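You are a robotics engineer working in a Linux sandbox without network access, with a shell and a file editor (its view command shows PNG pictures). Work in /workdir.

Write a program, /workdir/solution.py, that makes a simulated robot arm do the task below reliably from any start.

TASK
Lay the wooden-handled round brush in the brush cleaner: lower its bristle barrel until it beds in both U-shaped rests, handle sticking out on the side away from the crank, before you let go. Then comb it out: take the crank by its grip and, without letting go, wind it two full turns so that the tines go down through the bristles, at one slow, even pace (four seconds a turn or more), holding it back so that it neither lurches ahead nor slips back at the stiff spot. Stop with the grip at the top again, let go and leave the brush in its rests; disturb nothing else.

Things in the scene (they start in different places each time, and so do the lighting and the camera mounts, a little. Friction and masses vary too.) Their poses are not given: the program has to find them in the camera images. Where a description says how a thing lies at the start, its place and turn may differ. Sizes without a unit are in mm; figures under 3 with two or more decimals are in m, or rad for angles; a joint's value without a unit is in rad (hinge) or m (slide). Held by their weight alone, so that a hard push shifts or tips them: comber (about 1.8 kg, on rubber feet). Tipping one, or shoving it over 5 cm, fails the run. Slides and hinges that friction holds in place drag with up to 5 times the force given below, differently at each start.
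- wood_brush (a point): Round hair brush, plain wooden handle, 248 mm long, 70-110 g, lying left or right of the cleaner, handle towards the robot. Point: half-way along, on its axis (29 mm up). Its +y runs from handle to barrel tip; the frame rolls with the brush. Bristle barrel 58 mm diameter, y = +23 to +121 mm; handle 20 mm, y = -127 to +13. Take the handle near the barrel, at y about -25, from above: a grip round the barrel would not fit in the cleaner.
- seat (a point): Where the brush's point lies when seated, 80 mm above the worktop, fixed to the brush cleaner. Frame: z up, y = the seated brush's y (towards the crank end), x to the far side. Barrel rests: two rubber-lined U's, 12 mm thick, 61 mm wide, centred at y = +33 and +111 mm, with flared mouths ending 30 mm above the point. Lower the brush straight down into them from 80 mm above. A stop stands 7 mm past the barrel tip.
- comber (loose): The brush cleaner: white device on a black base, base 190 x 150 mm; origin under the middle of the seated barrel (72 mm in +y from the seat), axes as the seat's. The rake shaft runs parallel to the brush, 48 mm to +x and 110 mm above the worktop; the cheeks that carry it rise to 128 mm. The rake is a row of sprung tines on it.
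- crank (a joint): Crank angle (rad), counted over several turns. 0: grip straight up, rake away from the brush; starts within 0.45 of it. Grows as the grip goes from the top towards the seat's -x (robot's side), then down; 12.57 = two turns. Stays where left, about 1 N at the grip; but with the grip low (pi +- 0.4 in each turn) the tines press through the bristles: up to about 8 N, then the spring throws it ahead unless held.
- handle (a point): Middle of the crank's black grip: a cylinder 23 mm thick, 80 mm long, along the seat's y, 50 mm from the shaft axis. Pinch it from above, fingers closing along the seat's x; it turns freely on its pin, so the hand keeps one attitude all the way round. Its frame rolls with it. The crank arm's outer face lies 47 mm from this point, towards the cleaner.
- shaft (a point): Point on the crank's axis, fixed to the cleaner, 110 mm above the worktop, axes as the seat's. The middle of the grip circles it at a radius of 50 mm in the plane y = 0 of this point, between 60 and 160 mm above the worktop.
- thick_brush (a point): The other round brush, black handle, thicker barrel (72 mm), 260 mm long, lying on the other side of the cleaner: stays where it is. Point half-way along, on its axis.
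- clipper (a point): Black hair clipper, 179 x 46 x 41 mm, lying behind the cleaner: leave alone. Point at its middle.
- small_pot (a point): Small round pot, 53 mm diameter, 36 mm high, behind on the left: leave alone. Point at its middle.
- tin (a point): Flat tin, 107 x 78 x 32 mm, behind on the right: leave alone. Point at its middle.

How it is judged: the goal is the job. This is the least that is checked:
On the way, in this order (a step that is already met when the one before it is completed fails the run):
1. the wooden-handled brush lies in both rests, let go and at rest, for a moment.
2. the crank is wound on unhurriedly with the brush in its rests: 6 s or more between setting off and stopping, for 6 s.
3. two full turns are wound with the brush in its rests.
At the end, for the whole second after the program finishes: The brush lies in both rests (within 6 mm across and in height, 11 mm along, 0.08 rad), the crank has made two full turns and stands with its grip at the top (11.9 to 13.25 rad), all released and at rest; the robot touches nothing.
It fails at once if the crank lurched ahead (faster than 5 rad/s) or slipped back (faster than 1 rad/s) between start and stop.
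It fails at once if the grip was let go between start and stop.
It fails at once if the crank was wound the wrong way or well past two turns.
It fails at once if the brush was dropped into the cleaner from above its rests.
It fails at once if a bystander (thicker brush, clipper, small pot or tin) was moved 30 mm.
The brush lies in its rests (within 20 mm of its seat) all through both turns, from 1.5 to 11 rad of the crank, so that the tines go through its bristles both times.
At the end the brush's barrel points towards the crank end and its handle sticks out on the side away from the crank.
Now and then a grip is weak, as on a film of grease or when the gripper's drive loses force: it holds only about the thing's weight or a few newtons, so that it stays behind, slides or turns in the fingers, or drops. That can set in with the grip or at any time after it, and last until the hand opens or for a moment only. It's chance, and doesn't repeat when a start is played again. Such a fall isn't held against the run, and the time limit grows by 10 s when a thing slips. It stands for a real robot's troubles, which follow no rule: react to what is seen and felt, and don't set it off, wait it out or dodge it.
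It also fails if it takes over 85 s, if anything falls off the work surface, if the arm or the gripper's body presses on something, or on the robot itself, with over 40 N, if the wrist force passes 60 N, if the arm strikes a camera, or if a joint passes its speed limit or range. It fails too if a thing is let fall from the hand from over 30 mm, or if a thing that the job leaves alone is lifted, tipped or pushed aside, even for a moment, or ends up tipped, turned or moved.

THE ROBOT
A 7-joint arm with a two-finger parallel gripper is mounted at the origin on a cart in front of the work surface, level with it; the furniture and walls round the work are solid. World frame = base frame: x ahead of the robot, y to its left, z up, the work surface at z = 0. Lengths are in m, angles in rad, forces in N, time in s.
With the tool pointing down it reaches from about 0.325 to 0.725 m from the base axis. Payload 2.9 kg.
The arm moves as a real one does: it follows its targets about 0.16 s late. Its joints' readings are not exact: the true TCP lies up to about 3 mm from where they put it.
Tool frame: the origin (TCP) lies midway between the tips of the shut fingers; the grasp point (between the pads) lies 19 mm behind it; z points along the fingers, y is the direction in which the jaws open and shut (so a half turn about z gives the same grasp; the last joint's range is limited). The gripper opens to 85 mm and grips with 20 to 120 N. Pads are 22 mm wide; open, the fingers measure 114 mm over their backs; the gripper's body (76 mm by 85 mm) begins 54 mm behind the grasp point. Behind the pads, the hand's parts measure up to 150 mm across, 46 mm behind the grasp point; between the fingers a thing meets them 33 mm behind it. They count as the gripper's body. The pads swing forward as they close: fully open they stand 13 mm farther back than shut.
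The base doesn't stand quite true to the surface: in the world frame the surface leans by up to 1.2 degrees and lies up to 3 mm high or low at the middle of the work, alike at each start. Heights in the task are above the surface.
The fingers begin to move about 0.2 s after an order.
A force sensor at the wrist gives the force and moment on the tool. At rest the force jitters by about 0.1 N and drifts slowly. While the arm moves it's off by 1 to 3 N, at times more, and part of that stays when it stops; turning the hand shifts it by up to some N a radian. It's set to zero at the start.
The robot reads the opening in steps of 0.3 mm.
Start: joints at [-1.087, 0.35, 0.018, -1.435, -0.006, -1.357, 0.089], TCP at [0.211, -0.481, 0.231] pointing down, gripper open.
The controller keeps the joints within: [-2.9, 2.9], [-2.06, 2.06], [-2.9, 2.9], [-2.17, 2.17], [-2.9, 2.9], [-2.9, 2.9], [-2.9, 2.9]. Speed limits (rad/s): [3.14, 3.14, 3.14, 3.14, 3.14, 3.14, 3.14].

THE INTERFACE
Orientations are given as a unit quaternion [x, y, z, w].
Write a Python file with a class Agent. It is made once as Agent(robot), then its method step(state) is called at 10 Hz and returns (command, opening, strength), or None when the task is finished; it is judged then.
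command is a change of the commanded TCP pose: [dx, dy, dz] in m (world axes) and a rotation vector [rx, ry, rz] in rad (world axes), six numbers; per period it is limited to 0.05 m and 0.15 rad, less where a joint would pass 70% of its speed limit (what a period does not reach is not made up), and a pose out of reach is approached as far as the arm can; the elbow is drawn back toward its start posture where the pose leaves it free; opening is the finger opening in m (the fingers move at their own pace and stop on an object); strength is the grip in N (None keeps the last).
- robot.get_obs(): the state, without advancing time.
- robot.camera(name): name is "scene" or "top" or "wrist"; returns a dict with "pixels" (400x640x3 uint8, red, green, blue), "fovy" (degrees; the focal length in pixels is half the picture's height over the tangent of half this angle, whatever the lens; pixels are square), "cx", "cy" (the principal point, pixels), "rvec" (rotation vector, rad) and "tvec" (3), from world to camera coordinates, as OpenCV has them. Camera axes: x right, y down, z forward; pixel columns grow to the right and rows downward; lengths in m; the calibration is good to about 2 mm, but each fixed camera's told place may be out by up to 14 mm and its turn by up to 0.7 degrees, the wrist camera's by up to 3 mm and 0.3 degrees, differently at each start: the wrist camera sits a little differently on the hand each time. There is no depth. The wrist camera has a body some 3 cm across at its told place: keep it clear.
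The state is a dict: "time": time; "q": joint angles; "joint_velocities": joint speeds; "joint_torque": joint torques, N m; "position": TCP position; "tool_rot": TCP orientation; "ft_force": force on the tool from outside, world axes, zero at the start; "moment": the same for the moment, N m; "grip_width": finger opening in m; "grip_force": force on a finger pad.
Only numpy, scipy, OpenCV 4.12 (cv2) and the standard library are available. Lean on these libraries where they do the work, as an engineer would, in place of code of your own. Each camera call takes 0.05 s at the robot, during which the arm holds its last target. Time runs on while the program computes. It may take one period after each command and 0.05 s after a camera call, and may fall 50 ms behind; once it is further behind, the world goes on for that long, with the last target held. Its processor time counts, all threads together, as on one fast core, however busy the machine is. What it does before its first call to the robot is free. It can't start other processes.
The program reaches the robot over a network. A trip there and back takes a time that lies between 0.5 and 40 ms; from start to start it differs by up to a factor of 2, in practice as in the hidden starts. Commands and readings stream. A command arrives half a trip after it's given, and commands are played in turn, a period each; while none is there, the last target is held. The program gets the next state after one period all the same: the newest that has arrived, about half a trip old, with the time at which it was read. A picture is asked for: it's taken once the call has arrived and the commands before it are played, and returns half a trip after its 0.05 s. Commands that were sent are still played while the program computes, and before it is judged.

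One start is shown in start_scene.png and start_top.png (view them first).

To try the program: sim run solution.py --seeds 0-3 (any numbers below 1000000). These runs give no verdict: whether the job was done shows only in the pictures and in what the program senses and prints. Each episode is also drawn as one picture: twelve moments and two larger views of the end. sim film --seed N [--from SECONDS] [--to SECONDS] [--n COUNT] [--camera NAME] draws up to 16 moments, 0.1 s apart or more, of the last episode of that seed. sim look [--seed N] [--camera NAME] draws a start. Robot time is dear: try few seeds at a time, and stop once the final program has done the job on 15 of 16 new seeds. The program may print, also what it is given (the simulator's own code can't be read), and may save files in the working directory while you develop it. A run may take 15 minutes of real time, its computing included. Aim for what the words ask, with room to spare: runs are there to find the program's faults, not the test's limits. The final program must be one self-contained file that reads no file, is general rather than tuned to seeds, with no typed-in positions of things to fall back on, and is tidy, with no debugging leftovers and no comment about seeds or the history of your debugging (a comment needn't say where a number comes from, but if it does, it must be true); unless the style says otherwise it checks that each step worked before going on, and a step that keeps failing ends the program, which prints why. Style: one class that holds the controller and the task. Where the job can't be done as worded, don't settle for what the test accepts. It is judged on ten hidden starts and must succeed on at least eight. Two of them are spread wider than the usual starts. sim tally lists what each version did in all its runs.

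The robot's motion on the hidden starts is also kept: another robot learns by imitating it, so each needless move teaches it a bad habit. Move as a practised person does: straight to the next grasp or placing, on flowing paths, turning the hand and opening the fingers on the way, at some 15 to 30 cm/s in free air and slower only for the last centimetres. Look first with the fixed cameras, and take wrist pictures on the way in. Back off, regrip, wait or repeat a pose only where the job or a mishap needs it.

View /workdir/start_scene.png

View /workdir/start_top.png

```bash
cd /workdir; ls -la; sim --help; sim run --help; sim film --help; sim look --help; python3 --version; nproc
```

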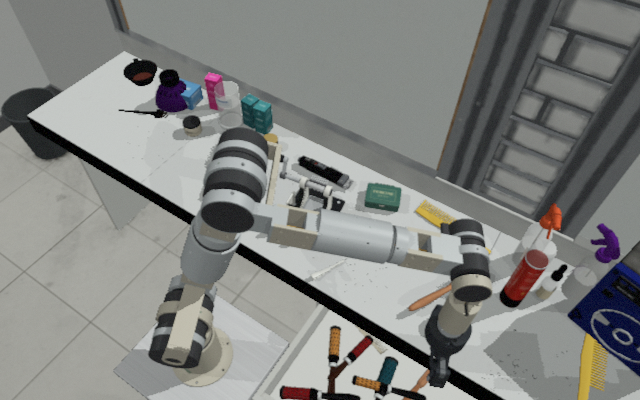

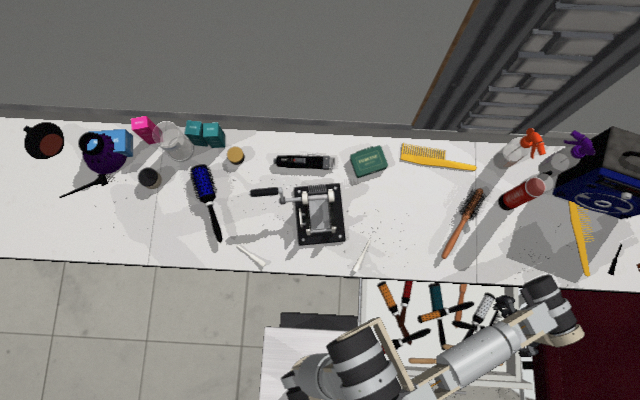

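```text
total 804
drwxr-xr-x  3 agent agent   4096 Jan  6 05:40 .
drwxr-xr-x 23 root  root    4096 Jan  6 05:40 ..
drwxr-xr-x  2 agent agent   4096 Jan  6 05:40 pics
-rw-r--r--  1 agent agent 397041 Jan  1  1970 start_scene.png
-rw-r--r--  1 agent agent 410353 Jan  1  1970 start_top.png
usage: sim [-h] {run,look,film,tally} ...

positional arguments:
  {run,look,film,tally}

options:
  -h, --help            show this help message and exit
usage: sim run [-h] [--seeds SEEDS] [--film] program

positional arguments:
  program

options:
  -h, --help     show this help message and exit
  --seeds SEEDS
  --film
usage: sim film [-h] [--seed SEED] [--from START] [--to STOP] [--n N]
                [--camera CAMERA]

options:
  -h, --help       show this help message and exit
  --seed SEED
  --from START
  --to STOP
  --n N
  --camera CAMERA
usage: sim look [-h] [--seed SEED] [--camera CAMERA]

options:
  -h, --help       show this help message and exit
  --seed SEED
  --camera CAMERA
Python 3.13.15
4
```

```bash
cd /workdir; for s in 0 1 2 3; do sim look --seed $s --camera top; done; sim look --seed 0 --camera wrist; sim look --seed 0; ls -la pics; python3 -c "
import cv2
im=cv2.imread('start_top.png'); cv2.imwrite('/tmp/z.png',cv2.resize(im[140:290,230:500],None,fx=5,fy=5,interpolation=cv2.INTER_CUBIC))"; python3 -c "import matplotlib"; pip list 2>/dev/null
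```

View /tmp/z.png

```text
picture: /workdir/pics/look_1.png
picture: /workdir/pics/look_2.png
picture: /workdir/pics/look_3.png
picture: /workdir/pics/look_4.png
picture: /workdir/pics/look_5.png
picture: /workdir/pics/look_6.png
total 2320
drwxr-xr-x 2 agent agent   4096 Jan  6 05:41 .
drwxr-xr-x 3 agent agent   4096 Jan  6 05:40 ..
-rw-r--r-- 1 agent agent 399718 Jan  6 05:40 look_1.png
-rw-r--r-- 1 agent agent 408145 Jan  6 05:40 look_2.png
-rw-r--r-- 1 agent agent 404960 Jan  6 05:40 look_3.png
-rw-r--r-- 1 agent agent 402440 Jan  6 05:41 look_4.png
-rw-r--r-- 1 agent agent 365822 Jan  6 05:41 look_5.png
-rw-r--r-- 1 agent agent 374509 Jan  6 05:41 look_6.png
Traceback (most recent call last):
  File "<string>", line 1, in <module>
    import matplotlib
ModuleNotFoundError: No module named 'matplotlib'
```

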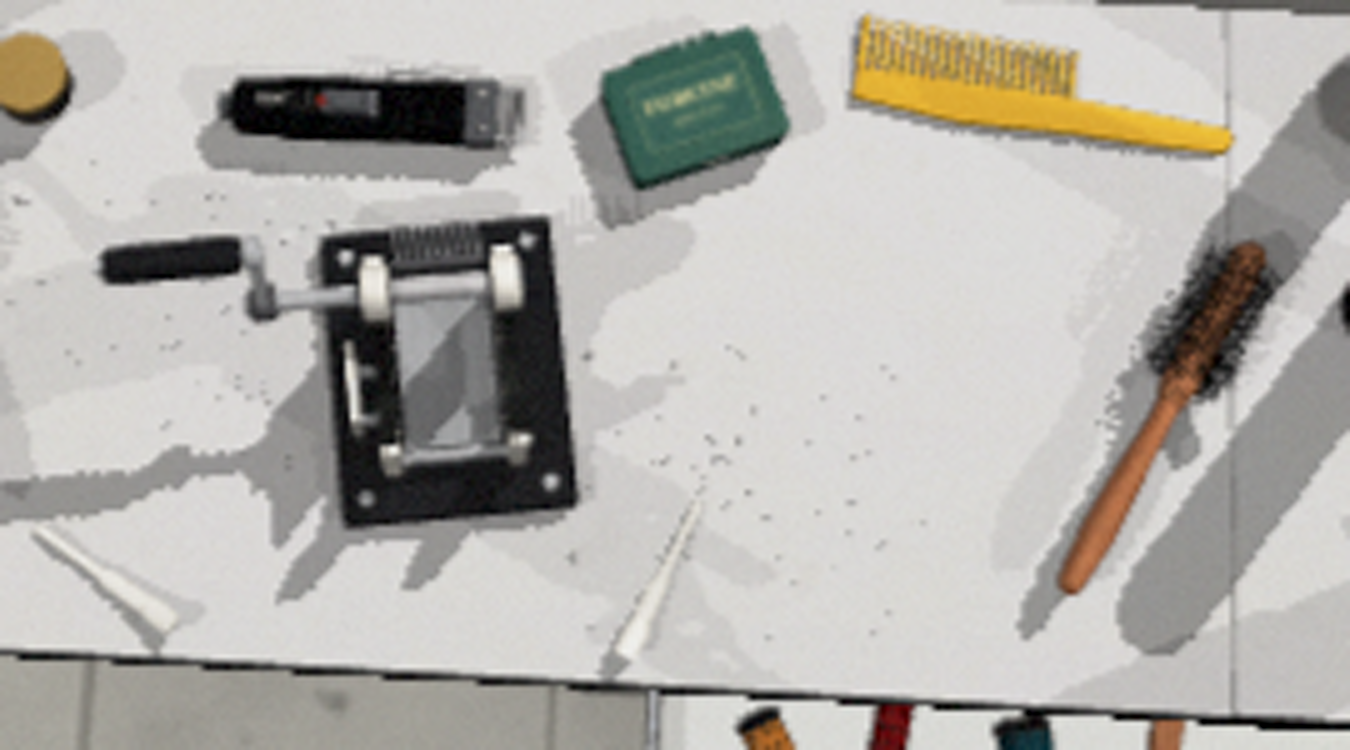

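```bash
cd /workdir; python3 -c "
import cv2,numpy as np
a=[cv2.imread(f'pics/look_{i}.png') for i in range(1,7)]
print([x.shape for x in a])
cv2.imwrite('/tmp/z.png',np.vstack([np.hstack(a[0:2]),np.hstack(a[2:4]),np.hstack(a[4:6])]))"
```

View /tmp/z.png

```text
[(400, 640, 3), (400, 640, 3), (400, 640, 3), (400, 640, 3), (400, 640, 3), (400, 640, 3)]
```

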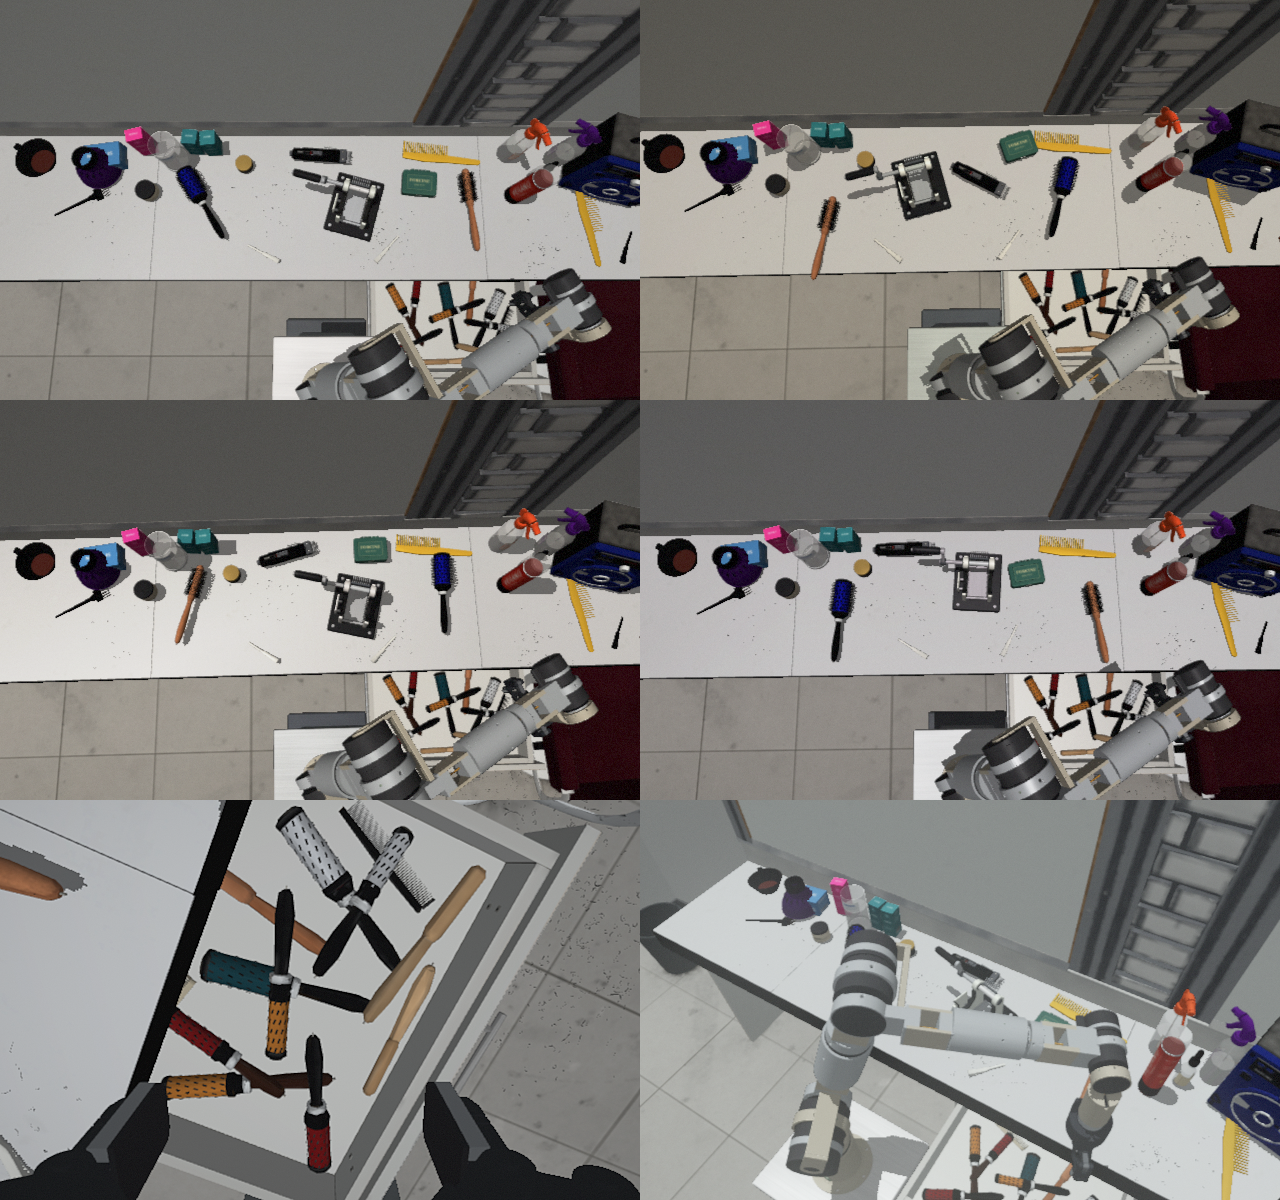

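```bash
mkdir -p /workdir/dev/data; cd /workdir; cat > dev/probe0.py <<'E'
import numpy as np, pickle, time, os
class Agent:
    def __init__(s, robot): s.r=robot
    def step(s, st):
        d={'state':st}
        for c in ('top','scene','wrist'): d[c]=s.r.camera(c)
        print(st, os.getcwd())
        for c in ('top','scene','wrist'): print({k:v for k,v in d[c].items() if k!='pixels'})
        pickle.dump(d,open('/workdir/dev/data/p0_%d.pkl'%time.time_ns(),'wb'))
        return None
E
sim run dev/probe0.py --seeds 0-1; ls dev/data pics
```

```text
seed 0: ran (1.46 s)
  peaks (forces smoothed over 0.04 s; joint_speed as a share of its limit): {'wrist_N': 0.36, 'joint_speed': 0.0}
  printed:
    {'time': 0.0, 'q': array([-1.09121870e+00,  3.54725887e-01,  2.22429475e-02, -1.43475706e+00,
           -9.40359371e-04, -1.35564968e+00,  9.14383121e-02]), 'joint_velocities': array([ 0.00880128, -0.00037549,  0.00505123,  0.00119554,  0.00378345,
            0.00235747, -0.00024748]), 'joint_torque': array([ 6.51114703e-02, -2.36002232e+01, -1.27965806e+00,  1.71886218e+01,
           -1.18152086e+00, -1.14039888e-01,  1.50167058e-02]), 'position': array([ 0.21230237, -0.48074614,  0.22816484]), 'tool_rot': array([ 8.36029501e-01, -5.48671213e-01,  7.39066430e-05, -3.81682181e-03]), 'ft_force': array([0., 0., 0.]), 'moment': array([-0.00348258, -0.00225266, -0.00523835]), 'grip_force': 0.0, 'grip_width': 0.085536} /workdir
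    {'fovy': 47.556640565388214, 'cx': 324.7987164345343, 'cy': 202.66791142899154, 'rvec': array([ 2.1168754 , -2.13616757,  0.21760653]), 'tvec': array([0.00982581, 0.55216836, 1.32735045])}
    {'fovy': 44.10089691717087, 'cx': 313.90446826466234, 'cy': 197.7773635782353, 'rvec': array([ 2.19166487, -1.27180446,  0.40214942]), 'tvec': array([-0.27188686,  0.41139594,  1.23507432])}
    {'fovy': 49.25281451779646, 'cx': 317.997137088124, 'cy': 198.17185249372466, 'rvec': array([-0.62117561,  2.98735374,  0.46231515]), 'tvec': array([-0.00401543,  0.4618198 ,  0.53296491])}
seed 1: ran (1.46 s)
  peaks (forces smoothed over 0.04 s; joint_speed as a share of its limit): {'wrist_N': 0.36, 'joint_speed': 0.0}
  printed:
    {'time': 0.0, 'q': array([-1.09119265e+00,  3.54749763e-01,  2.22066148e-02, -1.43478299e+00,
           -9.32999830e-04, -1.35558077e+00,  9.13868172e-02]), 'joint_velocities': array([ 8.92775304e-03, -5.42879227e-05,  6.70136695e-03,  1.94376521e-03,
            3.89201517e-03,  1.70095805e-03,  3.07240886e-07]), 'joint_torque': array([ 6.72962675e-02, -2.35839662e+01, -1.27184275e+00,  1.72079739e+01,
           -1.16703936e+00, -1.07796074e-01,  1.47621655e-02]), 'position': array([ 0.2123049 , -0.48075457,  0.22814341]), 'tool_rot': array([ 8.36040952e-01, -5.48653809e-01,  8.11759058e-05, -3.81022005e-03]), 'ft_force': array([0., 0., 0.]), 'moment': array([ 0.00516926, -0.01182702,  0.00349914]), 'grip_force': 0.0, 'grip_width': 0.085536} /workdir
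    {'fovy': 47.556640565388214, 'cx': 324.7987164345343, 'cy': 202.66791142899154, 'rvec': array([ 2.11963353, -2.15791242,  0.19157877]), 'tvec': array([0.00749531, 0.50861174, 1.33121012])}
    {'fovy': 44.10089691717087, 'cx': 313.90446826466234, 'cy': 197.7773635782353, 'rvec': array([ 2.20219535, -1.23311368,  0.42655625]), 'tvec': array([-0.28179483,  0.4388515 ,  1.20669436])}
    {'fovy': 49.25281451779646, 'cx': 317.997137088124, 'cy': 198.17185249372466, 'rvec': array([-0.62117561,  2.98735374,  0.46231515]), 'tvec': array([-0.00401163,  0.46182054,  0.53296359])}
2 run
dev/data:
p0_1799214080643522503.pkl
p0_1799214080736903353.pkl

pics:
look_1.png
look_2.png
look_3.png
look_4.png
look_5.png
look_6.png
```

```bash
cd /workdir; cat > dev/common.py <<'E'
import numpy as np, pickle, glob, cv2
from scipy.spatial.transform import Rotation as Rot
np.set_printoptions(precision=4,suppress=True,linewidth=160)
class Cam:
    def __init__(s,d):
        s.img=d['pixels']; s.f=200/np.tan(np.radians(d['fovy'])/2); s.c=np.array([d['cx'],d['cy']])
        s.R=Rot.from_rotvec(d['rvec']).as_matrix(); s.t=np.array(d['tvec']); s.o=-s.R.T@s.t
    def proj(s,P):
        q=np.asarray(P)@s.R.T+s.t; return q[...,:2]/q[...,2:]*s.f+s.c
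    def ray(s,uv):
        uv=np.asarray(uv,float); d=np.concatenate([(uv-s.c)/s.f,np.ones(uv.shape[:-1]+(1,))],-1); return d@s.R
    def back(s,uv,z):
        d=s.ray(uv); return s.o+d*((z-s.o[2])/d[...,2:])
E
cd dev; python3 -c "
from common import *
for f in sorted(glob.glob('data/p0*')):
    d=pickle.load(open(f,'rb')); st=d['state']
    for c in ('top','scene','wrist'): print(c,Cam(d[c]).o,Cam(d[c]).R[2],Cam(d[c]).f)
    R=Rot.from_quat(st['tool_rot']).as_matrix(); w=Cam(d['wrist'])
    print(R); print(R.T@(w.o-st['position'])); print(R.T@w.R.T)
    t=Cam(d['top']); print(t.back([[350,207],[470,205],[477,248],[466,170],[320,280],[320,135],[215,220],[530,190],[175,140]],0.0))
"
```

```text
top [0.2897 0.0233 1.408 ] [ 0.1902 -0.0134 -0.9817] 453.9258055137698
scene [-0.2155 -0.4739  1.2237] [ 0.5162  0.3224 -0.7935] 493.7652127280864
wrist [ 0.233  -0.5538  0.3692] [-0.114   0.2786 -0.9536] 436.30648796401096
[[ 0.3979 -0.9174  0.0043]
 [-0.9174 -0.3979  0.0063]
 [-0.0041 -0.0065 -1.    ]]
[ 0.0747  0.0091 -0.1414]
[[-0.0002 -0.9548 -0.2971]
 [ 1.     -0.0002 -0.0001]
 [ 0.0001 -0.2971  0.9548]]
[[ 0.5479 -0.0753  0.    ]
 [ 0.5513 -0.4559  0.    ]
 [ 0.4151 -0.4681  0.    ]
 [ 0.6659 -0.4512  0.    ]
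 [ 0.3217  0.0212  0.    ]
 [ 0.7869  0.0174  0.    ]
 [ 0.51    0.3481  0.    ]
 [ 0.5985 -0.6518  0.    ]
 [ 0.7727  0.4864  0.    ]]
top [0.2795 0.0155 1.3973] [ 0.1668 -0.0125 -0.9859] 453.9258055137698
scene [-0.196  -0.4532  1.2183] [ 0.5279  0.3255 -0.7845] 493.7652127280864
wrist [ 0.2331 -0.5538  0.3692] [-0.114   0.2786 -0.9536] 436.30648796401096
[[ 0.398  -0.9174  0.0043]
 [-0.9174 -0.3979  0.0063]
 [-0.004  -0.0065 -1.    ]]
[ 0.0747  0.0091 -0.1414]
[[-0.0002 -0.9548 -0.2971]
 [ 1.     -0.0002 -0.0002]
 [ 0.0001 -0.2971  0.9548]]
[[ 0.5009 -0.0805  0.    ]
 [ 0.5007 -0.4563  0.    ]
 [ 0.3663 -0.4683  0.    ]
 [ 0.6133 -0.4517  0.    ]
 [ 0.2782  0.0169  0.    ]
 [ 0.7359  0.0091  0.    ]
 [ 0.4673  0.3387  0.    ]
 [ 0.5453 -0.6494  0.    ]
 [ 0.7266  0.4714  0.    ]]
```

```bash
cd /workdir; cat > dev/probe1.py <<'E'
import numpy as np, pickle, time
from scipy.spatial.transform import Rotation as Rot
def down(yaw,tx=0,ty=0): return Rot.from_euler('z',yaw,degrees=True)*Rot.from_euler('xy',[tx,ty],degrees=True)*Rot.from_euler('x',np.pi)
class Agent:
    def __init__(s, robot):
        s.r=robot; s.g=None; s.log=[]; s.pics=[]
    def step(s, st):
        s.st=st
        if s.g is None:
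            s.p=st['position'].copy(); s.R=Rot.from_quat(st['tool_rot']); s.g=s.run()
        c=next(s.g,None)
        s.log.append((st,s.p.copy(),s.R.as_quat()))
        if c is None: pickle.dump((s.log,s.pics),open('/workdir/dev/data/p1.pkl','wb'))
        return c
    def mv(s,p,R,T,op=0.085):
        p0,R0=s.p.copy(),s.R; rv=(R*R0.inv()).as_rotvec(); n=int(T*10)
        for i in range(1,n+1):
            u=i/n; u=u*u*(3-2*u)
            pn=p0+(np.array(p)-p0)*u; Rn=Rot.from_rotvec(rv*u)*R0
            c=np.r_[pn-s.p,(Rn*s.R.inv()).as_rotvec()]; s.p,s.R=pn,Rn
            yield c,op,40
        for i in range(5): yield np.zeros(6),op,40
        s.pics.append((s.r.get_obs(),s.r.camera('wrist')))
    def run(s):
        s.pics.append((s.st,s.r.camera('top'))); s.pics.append((s.st,s.r.camera('wrist')))
        yield from s.mv([0.50,-0.45,0.20],down(5),2)
        yield from s.mv([0.50,-0.45,0.10],down(5),1)
        yield from s.mv([0.50,-0.30,0.24],down(45),1.5)
        yield from s.mv([0.52,-0.15,0.24],down(76),1.5)
        yield from s.mv([0.54,-0.07,0.24],down(76),1)
        yield from s.mv([0.52,-0.15,0.17],down(76),1)
        yield from s.mv([0.54,-0.08,0.17],down(76),1)
        yield from s.mv([0.61,0.04,0.25],down(76),1.5)
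        yield from s.mv([0.61,0.04,0.21],down(76,0,0),1)
        yield from s.mv([0.50,-0.06,0.18],down(76,-30,0),2)
        yield from s.mv([0.53,-0.12,0.18],down(76,0,-40),2)
        yield from s.mv([0.56,-0.06,0.2],down(-14,0,0),2)
        yield from s.mv([0.53,-0.06,0.2],down(-100,0,10),2)
E
sim run dev/probe1.py --seeds 0; cd dev; python3 -c "
from common import *
log,pics=pickle.load(open('data/p1.pkl','rb'))
a=[p['pixels'][:,:,::-1] for s,p in pics[1:]]
cv2.imwrite('/tmp/z.png',np.vstack([np.hstack(a[i:i+2]) for i in range(0,8,2)]))
cv2.imwrite('/tmp/z2.png',np.vstack([np.hstack(a[i:i+2]) for i in range(8,14,2)]))
for st,p,q in log[:70]: print(round(st['time'],3),p,(st['position']-p)*1000,np.degrees((Rot.from_quat(st['tool_rot'])*Rot.from_quat(q).inv()).as_rotvec()),st['ft_force'])
for s,p in pics[1:]:
    R=Rot.from_quat(s['tool_rot']).as_matrix(); w=Cam(p); print(s['time'],s['q'],R.T@(w.o-s['position']),s['ft_force'])
"
```

View /tmp/z.png

View /tmp/z2.png

```text
seed 0: ran (28.11 s)
  peaks (forces smoothed over 0.04 s; joint_speed as a share of its limit): {'wrist_N': 1.39, 'joint_speed': 0.58}
seed 0 drawn, picture: /workdir/pics/film_3_0.png
1 run
0.0 [ 0.2144 -0.4805  0.228 ] [-2.0858 -0.2229  0.2042] [ 0.0034  0.0001 -0.5188] [0. 0. 0.]
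0.208 [ 0.2204 -0.4799  0.2274] [-8.1507 -0.948   0.8152] [ 0.0051 -0.0003 -1.9937] [-0.5099 -0.0537  0.0673]
0.308 [ 0.2298 -0.4789  0.2265] [-17.215   -2.233    2.1236] [-0.0621  0.0458 -3.9813] [-0.5646 -0.2734 -0.0227]
0.408 [ 0.2422 -0.4775  0.2252] [-26.5274  -3.7131   4.465 ] [-0.2665  0.0989 -5.9908] [-1.2427 -0.3163  0.1074]
0.508 [ 0.2573 -0.4759  0.2238] [-33.2081  -4.4041   7.0026] [-0.4503  0.0188 -7.686 ] [-0.9366  0.1561  0.1339]
0.608 [ 0.2744 -0.4741  0.2221] [-39.2623  -4.6798   7.7325] [-0.4323  0.0398 -9.1872] [-1.1135  0.0925  0.0763]
0.708 [ 0.2934 -0.4721  0.2202] [-44.3283  -5.0647   8.0129] [ -0.4042   0.0498 -10.4637] [-1.4892 -0.2828  0.1733]
0.808 [ 0.3136 -0.4699  0.2183] [-48.5312  -5.4941   8.3443] [ -0.3946   0.0274 -11.5196] [-1.3914 -0.2971 -0.2067]
0.908 [ 0.3346 -0.4677  0.2162] [-51.743   -5.8505   8.6798] [ -0.3945  -0.0065 -12.3094] [-0.7772 -0.4626 -0.7721]
1.008 [ 0.3562 -0.4654  0.2141] [-53.8696  -6.1011   8.9046] [ -0.3944  -0.0436 -12.8196] [-0.1603  0.2842 -0.415 ]
1.108 [ 0.3777 -0.4631  0.212 ] [-54.9181  -6.1908   9.0191] [ -0.3892  -0.0807 -13.0496] [-0.4607  0.3712 -0.3219]
1.208 [ 0.3987 -0.4608  0.2099] [-54.8718  -6.1418   9.0064] [ -0.3798  -0.1148 -12.9965] [ 0.1378  0.788  -0.4141]
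1.308 [ 0.4189 -0.4587  0.2079] [-53.7023  -5.9619   8.8732] [ -0.369   -0.1539 -12.6644] [-1.8933  0.3814 -0.5383]
1.408 [ 0.4379 -0.4566  0.2061] [-51.4416  -5.6517   8.7035] [ -0.3636  -0.1953 -12.0529] [-0.7896  0.8064 -0.5766]
1.508 [ 0.455  -0.4548  0.2044] [-48.1204  -5.2013   8.3448] [ -0.3493  -0.2295 -11.1694] [ 0.0055  0.2884 -0.47  ]
1.608 [ 0.4701 -0.4532  0.2029] [-43.7002  -4.6061   7.8861] [ -0.3361  -0.2613 -10.0091] [-0.4877  0.91    0.3216]
1.708 [ 0.4825 -0.4519  0.2017] [-38.1992  -3.9064   7.3234] [-0.3294 -0.2909 -8.5818] [-0.1355  0.1449 -0.2808]
1.808 [ 0.4919 -0.4509  0.2008] [-31.7947  -3.2089   6.587 ] [-0.3269 -0.3049 -6.9773] [-0.684   0.2123 -0.6042]
1.908 [ 0.4979 -0.4502  0.2002] [-24.821   -2.84     5.7639] [-0.3635 -0.2789 -5.157 ] [-0.1479 -0.3733 -0.1249]
2.008 [ 0.5  -0.45  0.2 ] [-17.232   -2.7975   4.8141] [-0.4332 -0.2143 -3.1317] [-0.282  -0.2811 -0.2379]
2.108 [ 0.5  -0.45  0.2 ] [-10.2696  -2.5344   3.9944] [-0.4712 -0.1728 -1.4523] [-0.7476 -0.2248 -0.2425]
2.208 [ 0.5  -0.45  0.2 ] [-5.0796 -1.0835  3.4976] [-0.4066 -0.2274 -0.3813] [-1.2489  0.0197 -0.1415]
2.308 [ 0.5  -0.45  0.2 ] [-2.1823 -0.0708  3.4286] [-0.4062 -0.2671  0.1745] [-0.7203  0.3287  0.1072]
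2.408 [ 0.5  -0.45  0.2 ] [-1.9985 -0.7454  3.5817] [-0.5582 -0.1698  0.3228] [-0.8991 -0.5348 -0.2796]
2.508 [ 0.5  -0.45  0.2 ] [-2.2    -0.982   3.4622] [-0.5004 -0.1919  0.2631] [-1.0218 -0.2884 -0.4231]
2.608 [ 0.5    -0.45    0.1972] [-2.0401 -0.6976  6.1068] [-0.4415 -0.2149  0.2489] [-0.6629 -0.1973 -0.3156]
2.758 [ 0.5    -0.45    0.1896] [-2.0782 -0.3114 13.3825] [-0.3773 -0.2011  0.2281] [-0.6468  0.0596 -0.3496]
2.858 [ 0.5    -0.45    0.1784] [-2.3451 -0.2296 23.5424] [-0.3227 -0.1552  0.1871] [-0.9158 -0.1859  0.0229]
2.958 [ 0.5    -0.45    0.1648] [-1.4036 -1.3145 32.9574] [-0.4766 -0.3618  0.1381] [-0.7269 -0.2276  0.926 ]
3.058 [ 0.5  -0.45  0.15] [-1.3107 -0.8532 37.4726] [-0.4153 -0.3265  0.1726] [-0.2533 -0.0734  0.5501]
3.158 [ 0.5    -0.45    0.1352] [-1.3511 -0.5597 39.5466] [-0.3783 -0.285   0.1935] [-0.9842 -0.317  -0.3517]
3.258 [ 0.5    -0.45    0.1216] [-1.4774 -0.3876 39.088 ] [-0.3456 -0.2478  0.2014] [-0.3381 -0.0075  0.1406]
3.358 [ 0.5    -0.45    0.1104] [-1.5226 -0.3776 35.9838] [-0.3371 -0.2364  0.2019] [-0.9106 -0.8816 -0.3792]
3.458 [ 0.5    -0.45    0.1028] [-1.5348 -0.3188 29.7737] [-0.3269 -0.2323  0.2025] [-0.8087  0.0829  0.0949]
3.558 [ 0.5  -0.45  0.1 ] [-1.609  -0.207  20.4791] [-0.3206 -0.2293  0.2053] [-0.5018 -0.8197 -0.706 ]
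3.658 [ 0.5  -0.45  0.1 ] [-1.629  -0.0443 11.3961] [-0.3081 -0.2308  0.212 ] [-1.0202 -0.4039 -0.8809]
3.758 [ 0.5  -0.45  0.1 ] [-1.1478  0.4381  6.2683] [-0.2823 -0.2753  0.262 ] [-0.7122 -0.1851 -0.3721]
3.858 [ 0.5  -0.45  0.1 ] [-0.0001  1.3459  4.2695] [-0.237  -0.37    0.3653] [-0.809  -0.3816 -0.1119]
3.958 [ 0.5  -0.45  0.1 ] [0.8263 2.1584 3.5683] [-0.2185 -0.4123  0.4514] [-0.6525  0.0829 -0.0747]
4.058 [ 0.5  -0.45  0.1 ] [-0.425   1.2363  3.171 ] [-0.2596 -0.3351  0.344 ] [-0.6643  0.0704  0.1956]
4.158 [ 0.5    -0.4481  0.1018] [-1.5808 -1.3728  1.0502] [-0.2825 -0.255  -0.2551] [-0.719  -0.4348 -0.0925]
4.317 [ 0.5    -0.4427  0.1068] [-2.0307 -6.5583 -4.2893] [-0.2641 -0.2    -1.639 ] [-0.5863 -0.0622 -0.1106]
4.417 [ 0.5    -0.4344  0.1146] [ -1.6187 -14.1232 -12.0772] [-0.241  -0.2009 -3.4752] [-1.0942 -0.0874 -0.1771]
4.517 [ 0.5    -0.4237  0.1246] [ -0.9935 -21.3825 -21.2052] [-0.1962 -0.2343 -5.2809] [-0.5095 -0.5799 -1.2431]
4.617 [ 0.5    -0.4111  0.1363] [ -1.9247 -27.7901 -25.293 ] [-0.269  -0.1917 -6.9052] [-0.8294 -0.6359 -0.4416]
4.717 [ 0.5    -0.3972  0.1493] [ -2.4068 -33.1064 -27.845 ] [-0.3574 -0.2469 -8.2142] [-1.0202 -0.945   0.0057]
4.817 [ 0.5    -0.3825  0.163 ] [ -2.0329 -36.2987 -30.4472] [-0.3482 -0.3092 -9.102 ] [-0.6008 -0.6333 -0.6257]
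4.917 [ 0.5    -0.3675  0.177 ] [ -1.7893 -38.2824 -32.1021] [-0.3277 -0.3496 -9.6452] [-0.3408 -0.4164  0.018 ]
5.017 [ 0.5    -0.3528  0.1907] [ -1.5861 -38.9453 -32.4783] [-0.3091 -0.391  -9.8333] [-0.2544 -0.9236 -0.4004]
5.117 [ 0.5    -0.3389  0.2037] [ -1.371  -38.2209 -31.6455] [-0.2871 -0.4313 -9.6563] [-1.5437 -0.3758 -0.5375]
5.217 [ 0.5    -0.3263  0.2154] [ -1.2249 -36.1387 -29.5917] [-0.2656 -0.4643 -9.1152] [ 0.0766 -1.1582  0.1177]
5.317 [ 0.5    -0.3156  0.2254] [ -1.1574 -32.7071 -26.2854] [-0.2487 -0.4883 -8.2195] [-0.4022 -0.4551 -1.0931]
5.417 [ 0.5    -0.3073  0.2332] [ -1.0541 -27.8876 -21.7131] [-0.2345 -0.5176 -6.9555] [-1.1405  0.1015 -0.8169]
5.517 [ 0.5    -0.3019  0.2382] [ -1.0586 -21.7703 -15.9321] [-0.2276 -0.5335 -5.336 ] [-1.3167 -0.9586  0.8922]
5.617 [ 0.5  -0.3   0.24] [ -1.114  -14.1565  -8.927 ] [-0.2118 -0.5321 -3.3439] [-1.1417  0.0529  0.3242]
5.717 [ 0.5  -0.3   0.24] [-1.3906 -6.8551 -2.5839] [-0.1643 -0.4688 -1.5127] [-0.4063 -0.9682  0.5037]
5.817 [ 0.5  -0.3   0.24] [-1.3438 -1.804   0.7596] [-0.0634 -0.3978 -0.3732] [-0.8602 -0.4496  0.2578]
5.917 [ 0.5  -0.3   0.24] [-1.0734  0.81    1.654 ] [-0.0054 -0.3644  0.1597] [-0.406  -0.4755  0.1203]
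6.017 [ 0.5  -0.3   0.24] [-1.9485  0.9703  1.6062] [ 0.0081 -0.2758  0.2549] [-0.6693 -0.2477 -0.1125]
6.117 [ 0.5  -0.3   0.24] [-3.5339 -0.2429  1.4908] [-0.0245 -0.19    0.115 ] [-0.8782 -0.1653 -0.3933]
6.217 [ 0.5003 -0.2981  0.24  ] [-5.2313 -3.6095  1.7202] [-0.1128 -0.1385 -0.4668] [-0.7483 -0.948  -0.2357]
6.367 [ 0.501  -0.2927  0.24  ] [-4.5868 -8.3475  3.0873] [-0.1517 -0.3262 -1.4354] [-0.6979 -0.5158 -0.0296]
6.467 [ 0.5021 -0.2844  0.24  ] [ -4.7685 -14.7902   3.0956] [-0.1131 -0.3362 -2.7621] [-1.1702 -0.8315  0.01  ]
6.567 [ 0.5035 -0.2737  0.24  ] [ -4.2897 -21.856    3.826 ] [-0.0892 -0.4228 -4.1329] [-1.0953 -1.3575 -0.1522]
6.667 [ 0.5052 -0.2611  0.24  ] [ -4.4871 -27.6186   4.4266] [-0.1059 -0.5202 -5.3117] [-0.0821 -0.7552 -0.1049]
6.767 [ 0.507  -0.2472  0.24  ] [ -5.6387 -32.2739   3.9605] [-0.0924 -0.4723 -6.3009] [-0.9083 -1.0139 -0.4209]
6.867 [ 0.509  -0.2325  0.24  ] [ -6.7784 -36.1454   3.7338] [-0.104  -0.4315 -7.069 ] [-0.8925 -0.7545  0.7652]
6.967 [ 0.511  -0.2175  0.24  ] [ -6.7267 -37.3888   3.5844] [-0.0476 -0.4419 -7.4095] [-0.8199 -0.763   0.0605]
7.067 [ 0.513  -0.2028  0.24  ] [ -6.5357 -37.475    3.4974] [-0.0014 -0.4485 -7.4837] [-1.0819 -0.7056  0.3273]
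7.167 [ 0.5148 -0.1889  0.24  ] [ -6.2963 -36.5024   3.424 ] [ 0.0301 -0.4496 -7.3085] [-0.5515  0.2333  1.1146]
0.0 [-1.0912  0.3547  0.0222 -1.4348 -0.0009 -1.3556  0.0914] [ 0.0747  0.0089 -0.1414] [0. 0. 0.]
2.6083 [-0.8164  0.686   0.3    -0.9846 -0.1934 -1.4874 -0.6581] [ 0.0747  0.0089 -0.1414] [-0.6629 -0.1973 -0.3156]
4.1583 [-0.7723  0.7507  0.1962 -1.1347 -0.1415 -1.2622 -0.6774] [ 0.0747  0.0089 -0.1413] [-0.719  -0.4348 -0.0925]
6.2167 [-0.6183  0.4423  0.2262 -1.2717 -0.0979 -1.4351 -1.1844] [ 0.0747  0.0089 -0.1414] [-0.7483 -0.948  -0.2357]
8.2667 [-0.362   0.3405  0.2176 -1.4141 -0.0703 -1.3898 -1.4726] [ 0.0747  0.0089 -0.1414] [-0.6118 -0.5898 -0.0277]
9.825 [-0.1758  0.3571  0.1619 -1.3897 -0.0583 -1.3923 -1.3318] [ 0.0747  0.0089 -0.1414] [-0.6031 -2.1266  0.1523]
11.375 [-0.2549  0.4078  0.066  -1.5065 -0.0245 -1.2219 -1.5112] [ 0.0747  0.0089 -0.1414] [-1.0824 -1.7235 -0.2023]
12.9333 [-0.1188  0.4176  0.0688 -1.4919 -0.0282 -1.2258 -1.3755] [ 0.0747  0.0089 -0.1414] [-0.5667 -0.7623 -0.0251]
14.9833 [ 0.0559  0.5249  0.1393 -1.1145 -0.0688 -1.499  -1.1485] [ 0.0747  0.0089 -0.1414] [-0.7088 -0.6815 -0.2293]
16.5333 [ 0.0724  0.541   0.1082 -1.1943 -0.0553 -1.4016 -1.1559] [ 0.0747  0.0089 -0.1414] [-0.8238 -0.6637  0.1845]
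19.0917 [ 0.229   0.0584 -0.1782 -2.0945 -0.286  -0.4956 -1.0591] [ 0.0747  0.0089 -0.1414] [-0.5361 -0.8674 -0.3209]
21.6417 [-0.5872  0.5379  0.0917 -1.396   0.6376 -1.4432 -1.9923] [ 0.0747  0.0089 -0.1414] [-0.6304 -0.2805 -0.5516]
24.2 [ 0.0452  0.4739 -0.1088 -1.3418  0.0454 -1.3262  0.1827] [ 0.0747  0.0089 -0.1414] [-0.3755  0.1107 -0.0529]
26.75 [-0.0208  0.4246 -0.1596 -1.4074  0.2449 -1.3266  1.514 ] [ 0.0747  0.0089 -0.1414] [-0.0816 -0.2233 -0.0622]
```

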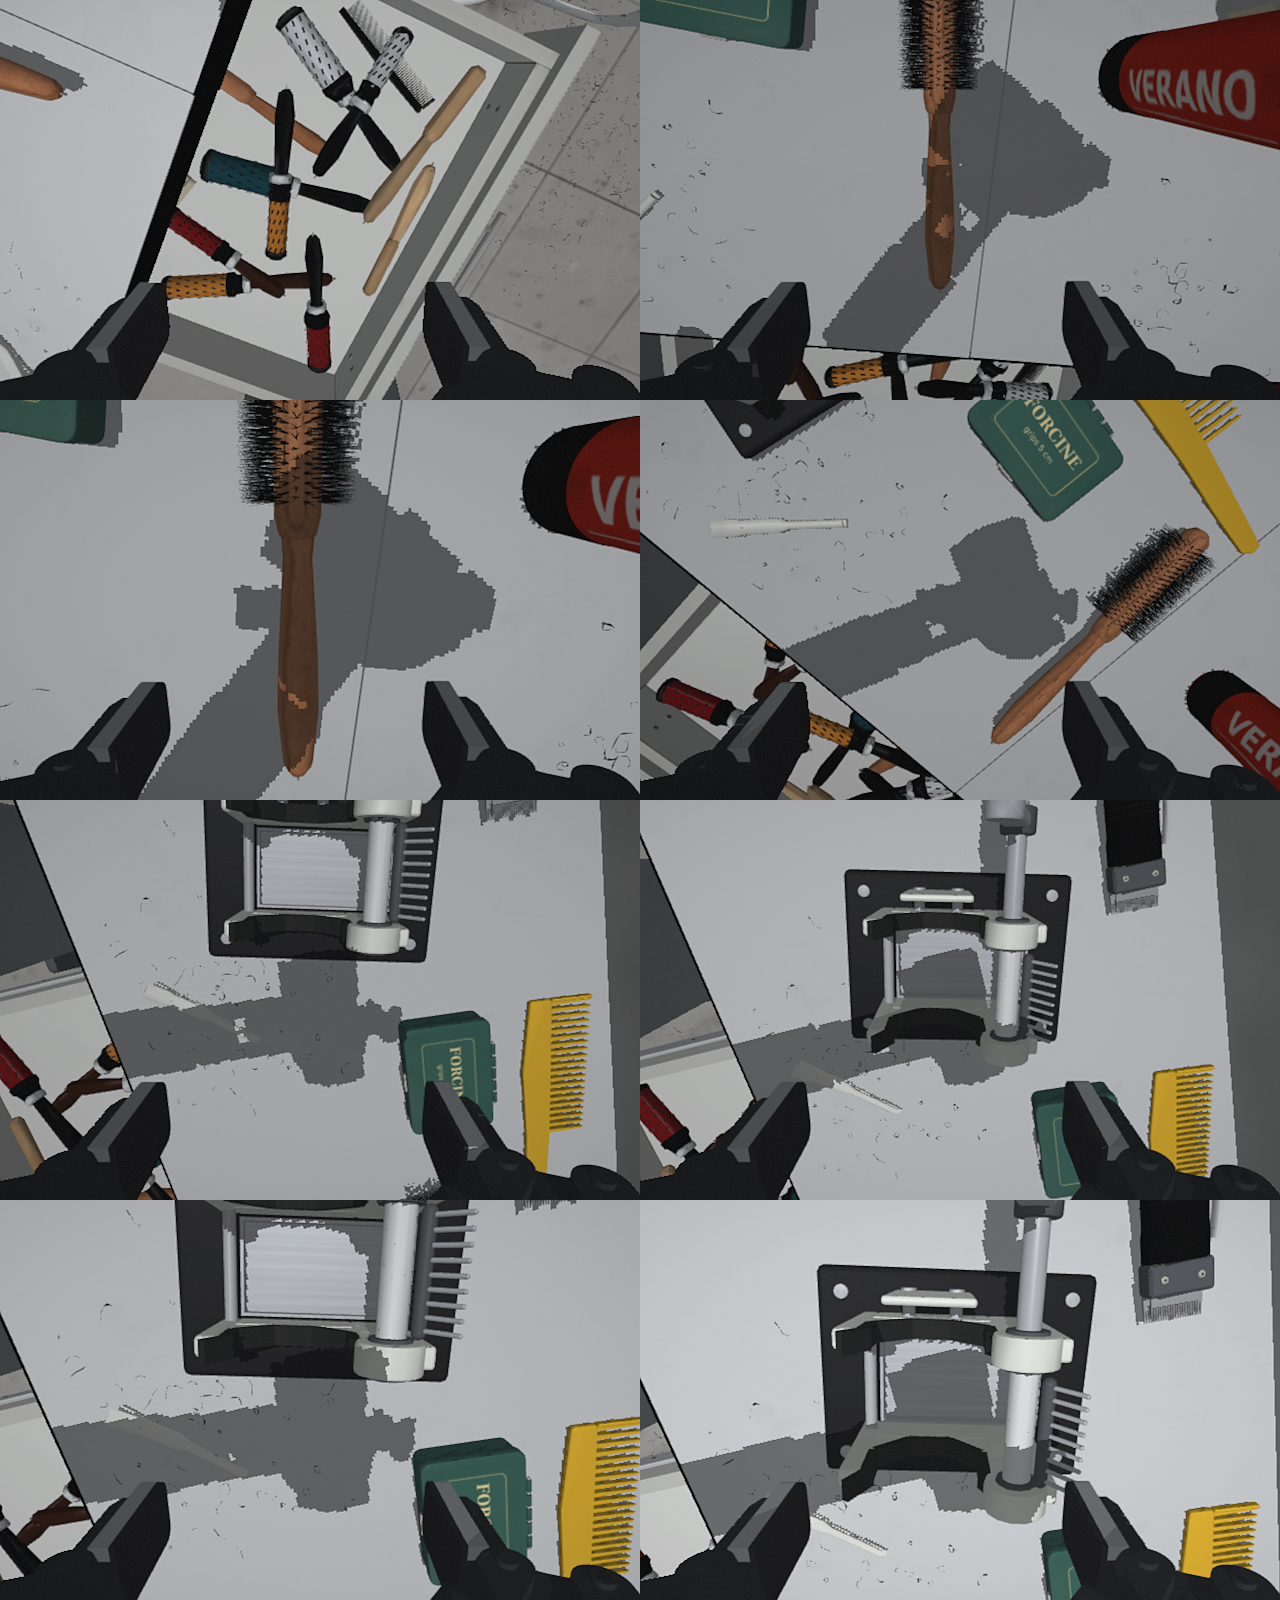

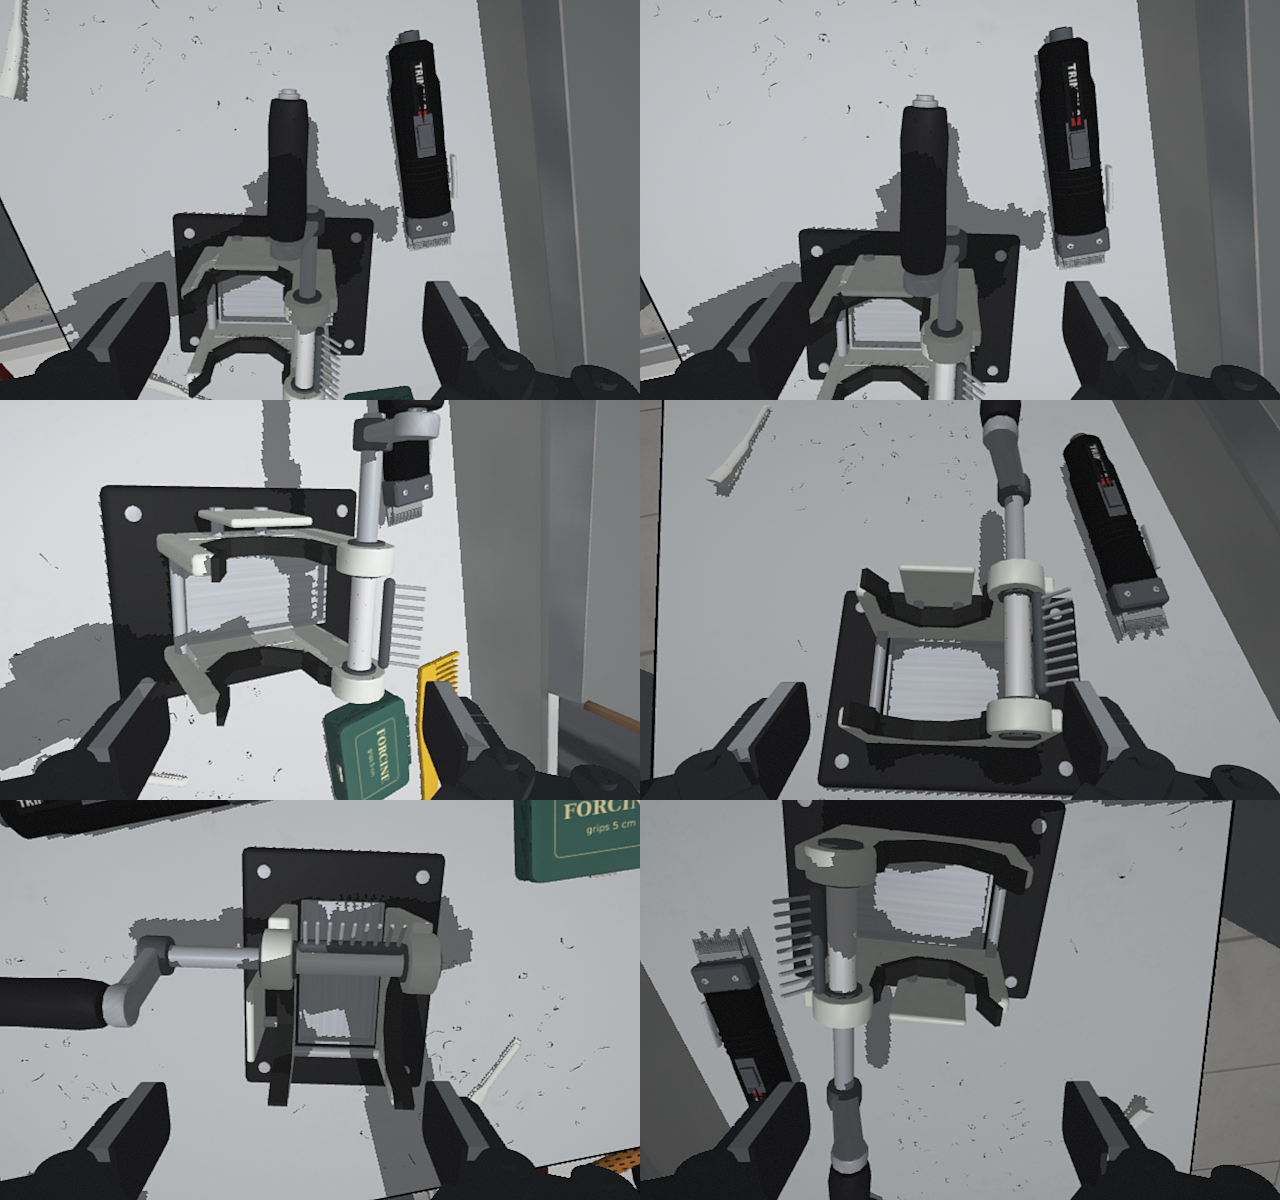

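```bash
cd /workdir/dev; cat > tri.py <<'E'
from common import *
from scipy.optimize import least_squares
log,pics=pickle.load(open('data/p1.pkl','rb'))
C=[Cam(p) for s,p in pics[1:]]
# screws: A(-x,+y) B(+x,+y) C(+x,-y) D(-x,-y)
obs={'A':{5:(223,90),7:(200,91),8:(189,233),9:(177,251),10:(133,113),12:(264,267),13:(371,182)},
'B':{5:(420,95),7:(432,100),8:(356,237),9:(361,256),10:(342,110),12:(264,71)},
'C':{4:(410,144),8:(349,344),9:(352,370),11:(425,368),12:(422,77),3:(105,30)},
'D':{9:(184,368),11:(202,361),8:(194,342)}}
del obs['C'][3]
def refine(im,uv):
    g=im.astype(np.float32).mean(2); x,y=map(int,uv); r=11
    w=g[y-r:y+r+1,x-r:x+r+1]; hi=np.median(g[y-1:y+2,x-1:x+2]); lo=np.percentile(w,20)
    n,l=cv2.connectedComponents((w>(hi+lo)/2).astype(np.uint8)); m=l==l[r,r]
    ys,xs=np.nonzero(m); return np.array([x-r+xs.mean(),y-r+ys.mean()])
O=[(k,i,refine(C[i].img,uv)) for k in obs for i,uv in obs[k].items()]
corn={'a':{5:(205,69),7:(177,64.5),8:(172.5,213),9:(159.5,228),10:(99,85),12:(245,281)},
'b':{5:(432,75),7:(456.5,75),8:(374,219.5),9:(380.5,235.5),10:(355,90),12:(243,47)},
'c':{12:(445.5,54),4:(426,162)}}
O+=[(k,i,np.array(uv,float)) for k in corn for i,uv in corn[k].items()]
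keys='ABCDabc'
def pr(c,P,d):
    q=Rot.from_rotvec(d[:3]).apply(P@c.R.T+c.t)+d[3:]; return q[:2]/q[2]*c.f+c.c
def res(x):
    P=dict(zip(keys,x[6:].reshape(-1,3)))
    return np.r_[np.concatenate([(pr(C[i],P[k],x[:6])-uv)*(1 if k.isupper() else .3) for k,i,uv in O]),x[:3]/0.003,x[3:6]/0.002]
x0=np.r_[np.zeros(6),np.tile([0.55,-0.07,0.01],7)]
r=least_squares(res,x0,loss='soft_l1'); print(r.x[:6]); P=r.x[6:].reshape(-1,3); print(P)
for (k,i,uv),e in zip(O,r.fun[:-6].reshape(-1,2)): print(k,i,uv,e)
ex=(P[1]-P[0]+P[2]-P[3]); ey=(P[0]-P[3]+P[1]-P[2]); print(np.linalg.norm(ex)/2,np.linalg.norm(ey)/2,ex/np.linalg.norm(ex),ey/np.linalg.norm(ey))
ex/=np.linalg.norm(ex); ez=np.cross(ex,ey); ez/=np.linalg.norm(ez); ey=np.cross(ez,ex); R=np.c_[ex,ey,ez]; o=P[:4].mean(0)
print(((P-o)@R)*1000, o,R)
def tri(ob):
    f=lambda p:np.concatenate([pr(C[i],p,r.x[:6])-uv for i,uv in ob.items()])
    s=least_squares(f,[0.55,-.07,.1]); return (s.x-o)@R*1000,s.fun
print('cheek crank side',tri({5:(372,135),7:(388,153),10:(366,159),12:(276,157),13:(202,208)}))
print('cheek handle side',tri({4:(376,139),6:(388,160),10:(358,285),11:(380,316),5:(368,248)}))
print('grip end',tri({8:(289,94),9:(286,102)}))
print('hub',tri({10:(368,33),11:(374,89),12:(153,150),13:(205,294),8:(313,220)}))
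print('stop top mid',tri({5:(297,97),7:(289,101),10:(262,123),11:(297,169),13:(288,221)}))
pickle.dump((r.x[:6],o,R),open('data/ba.pkl','wb'))
E
python3 tri.py
```

```text
[ 0.0009 -0.0015  0.0028  0.0006  0.0027  0.0015]
[[ 0.4854 -0.0065  0.0168]
 [ 0.6353 -0.0488  0.0144]
 [ 0.6031 -0.1611  0.0129]
 [ 0.4562 -0.1205  0.0182]
 [ 0.4739  0.0136  0.0087]
 [ 0.6555 -0.0381  0.0072]
 [ 0.6152 -0.1786  0.018 ]]
A 5 [223.2589  90.5357] [0.0215 0.3642]
A 7 [200.186   90.7326] [-0.8392 -0.2435]
A 8 [188.9432 232.8636] [1.1118 0.9418]
A 9 [176.4412 250.8235] [0.8965 0.8335]
A 10 [132.8685 113.4038] [-0.3964 -2.5467]
A 12 [263.7788 267.1058] [-0.0866 -0.2394]
A 13 [370.5046 181.6789] [ 0.2953 -0.1304]
B 5 [417.6507  94.6225] [-5.8497  0.8792]
B 7 [432.2814  99.3832] [-0.6362 -0.5688]
B 8 [355.6552 237.2069] [1.352  0.9682]
B 9 [360.1963 255.3832] [1.3435 0.9061]
B 10 [341.9038 110.5096] [-0.4146 -2.8935]
B 12 [263.5319  71.2553] [-0.2638 -0.3959]
C 4 [406.0094 141.2254] [1.3332 3.438 ]
C 8 [348.697  343.6061] [ 0.4775 -0.0342]
C 9 [352.1829 370.2927] [ 0.3555 -0.3662]
C 11 [425.3554 368.1867] [-5.5073 -0.8157]
C 12 [422.3087  76.6846] [0.3087 0.2536]
D 9 [188.6585 369.4472] [-1.3126  0.6751]
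D 11 [201.411 360.773] [0.7726 0.1739]
D 8 [198.2787 344.3689] [-0.0138 -1.0268]
a 5 [205.  69.] [-0.2013  0.1856]
a 7 [177.   64.5] [-0.1596 -0.1517]
a 8 [172.5 213. ] [0.3737 0.2655]
a 9 [159.5 228. ] [-0.0163  0.4654]
a 10 [99. 85.] [-0.1357 -0.6876]
a 12 [245. 281.] [ 0.258 -0.37 ]
b 5 [432.  75.] [-0.192   0.2976]
b 7 [456.5  75. ] [-0.2372  0.0436]
b 8 [374.  219.5] [0.2393 0.2407]
b 9 [380.5 235.5] [0.1838 0.2953]
b 10 [355.  90.] [-0.1672 -0.9096]
b 12 [243.  47.] [-0.108  -0.1746]
c 12 [445.5  54. ] [ 0.0113 -0.0019]
c 4 [426. 162.] [-0.0036 -0.0141]
0.1541223257066999 0.11722423659758638 [ 0.9629 -0.2688 -0.0247] [0.2618 0.9651 0.0007]
[[-78.3066  58.8256  -0.7597]
 [ 77.4396  58.3955   0.7597]
 [ 76.6828 -58.3955  -0.7597]
 [-75.8158 -58.8256   0.7597]
 [-94.6527  75.083   -9.2487]
 [ 94.1971  74.1731  -6.0451]
 [ 92.8856 -71.9534   4.7371]] [ 0.545  -0.0842  0.0156] [[ 0.9629  0.2689  0.0237]
 [-0.2688  0.9632 -0.0071]
 [-0.0247  0.0005  0.9997]]
cheek crank side (array([30.6039, 40.0114, 97.336 ]), array([-0.1491,  0.286 , -1.2701, -1.3881,  2.9547, -3.0051,  1.1792,  2.8412, -1.7165, -3.4234]))
cheek handle side (array([ 31.6118, -38.9053,  96.4703]), array([-1.823 ,  0.6545,  1.745 ,  0.1962,  3.3753, -5.3762, -2.3958,  1.9136, -1.7087,  2.153 ]))
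grip end (array([ 16.7824, 198.3963, 152.5009]), array([ 0.8867,  0.5866, -0.7343, -0.4861]))
hub (array([ 32.0714, 108.4989,  90.277 ]), array([ 3.0166, -3.4348, -2.6964,  1.0333,  2.037 ,  1.3735, -2.3378, -2.1108, -0.7671, -0.3894]))
stop top mid (array([-17.7903,  59.5908,  65.7298]), array([-1.2088,  0.8584, -1.949 , -0.4885,  6.4946, -4.8449, -4.2782,  0.8462, -0.244 , -5.1482]))
```

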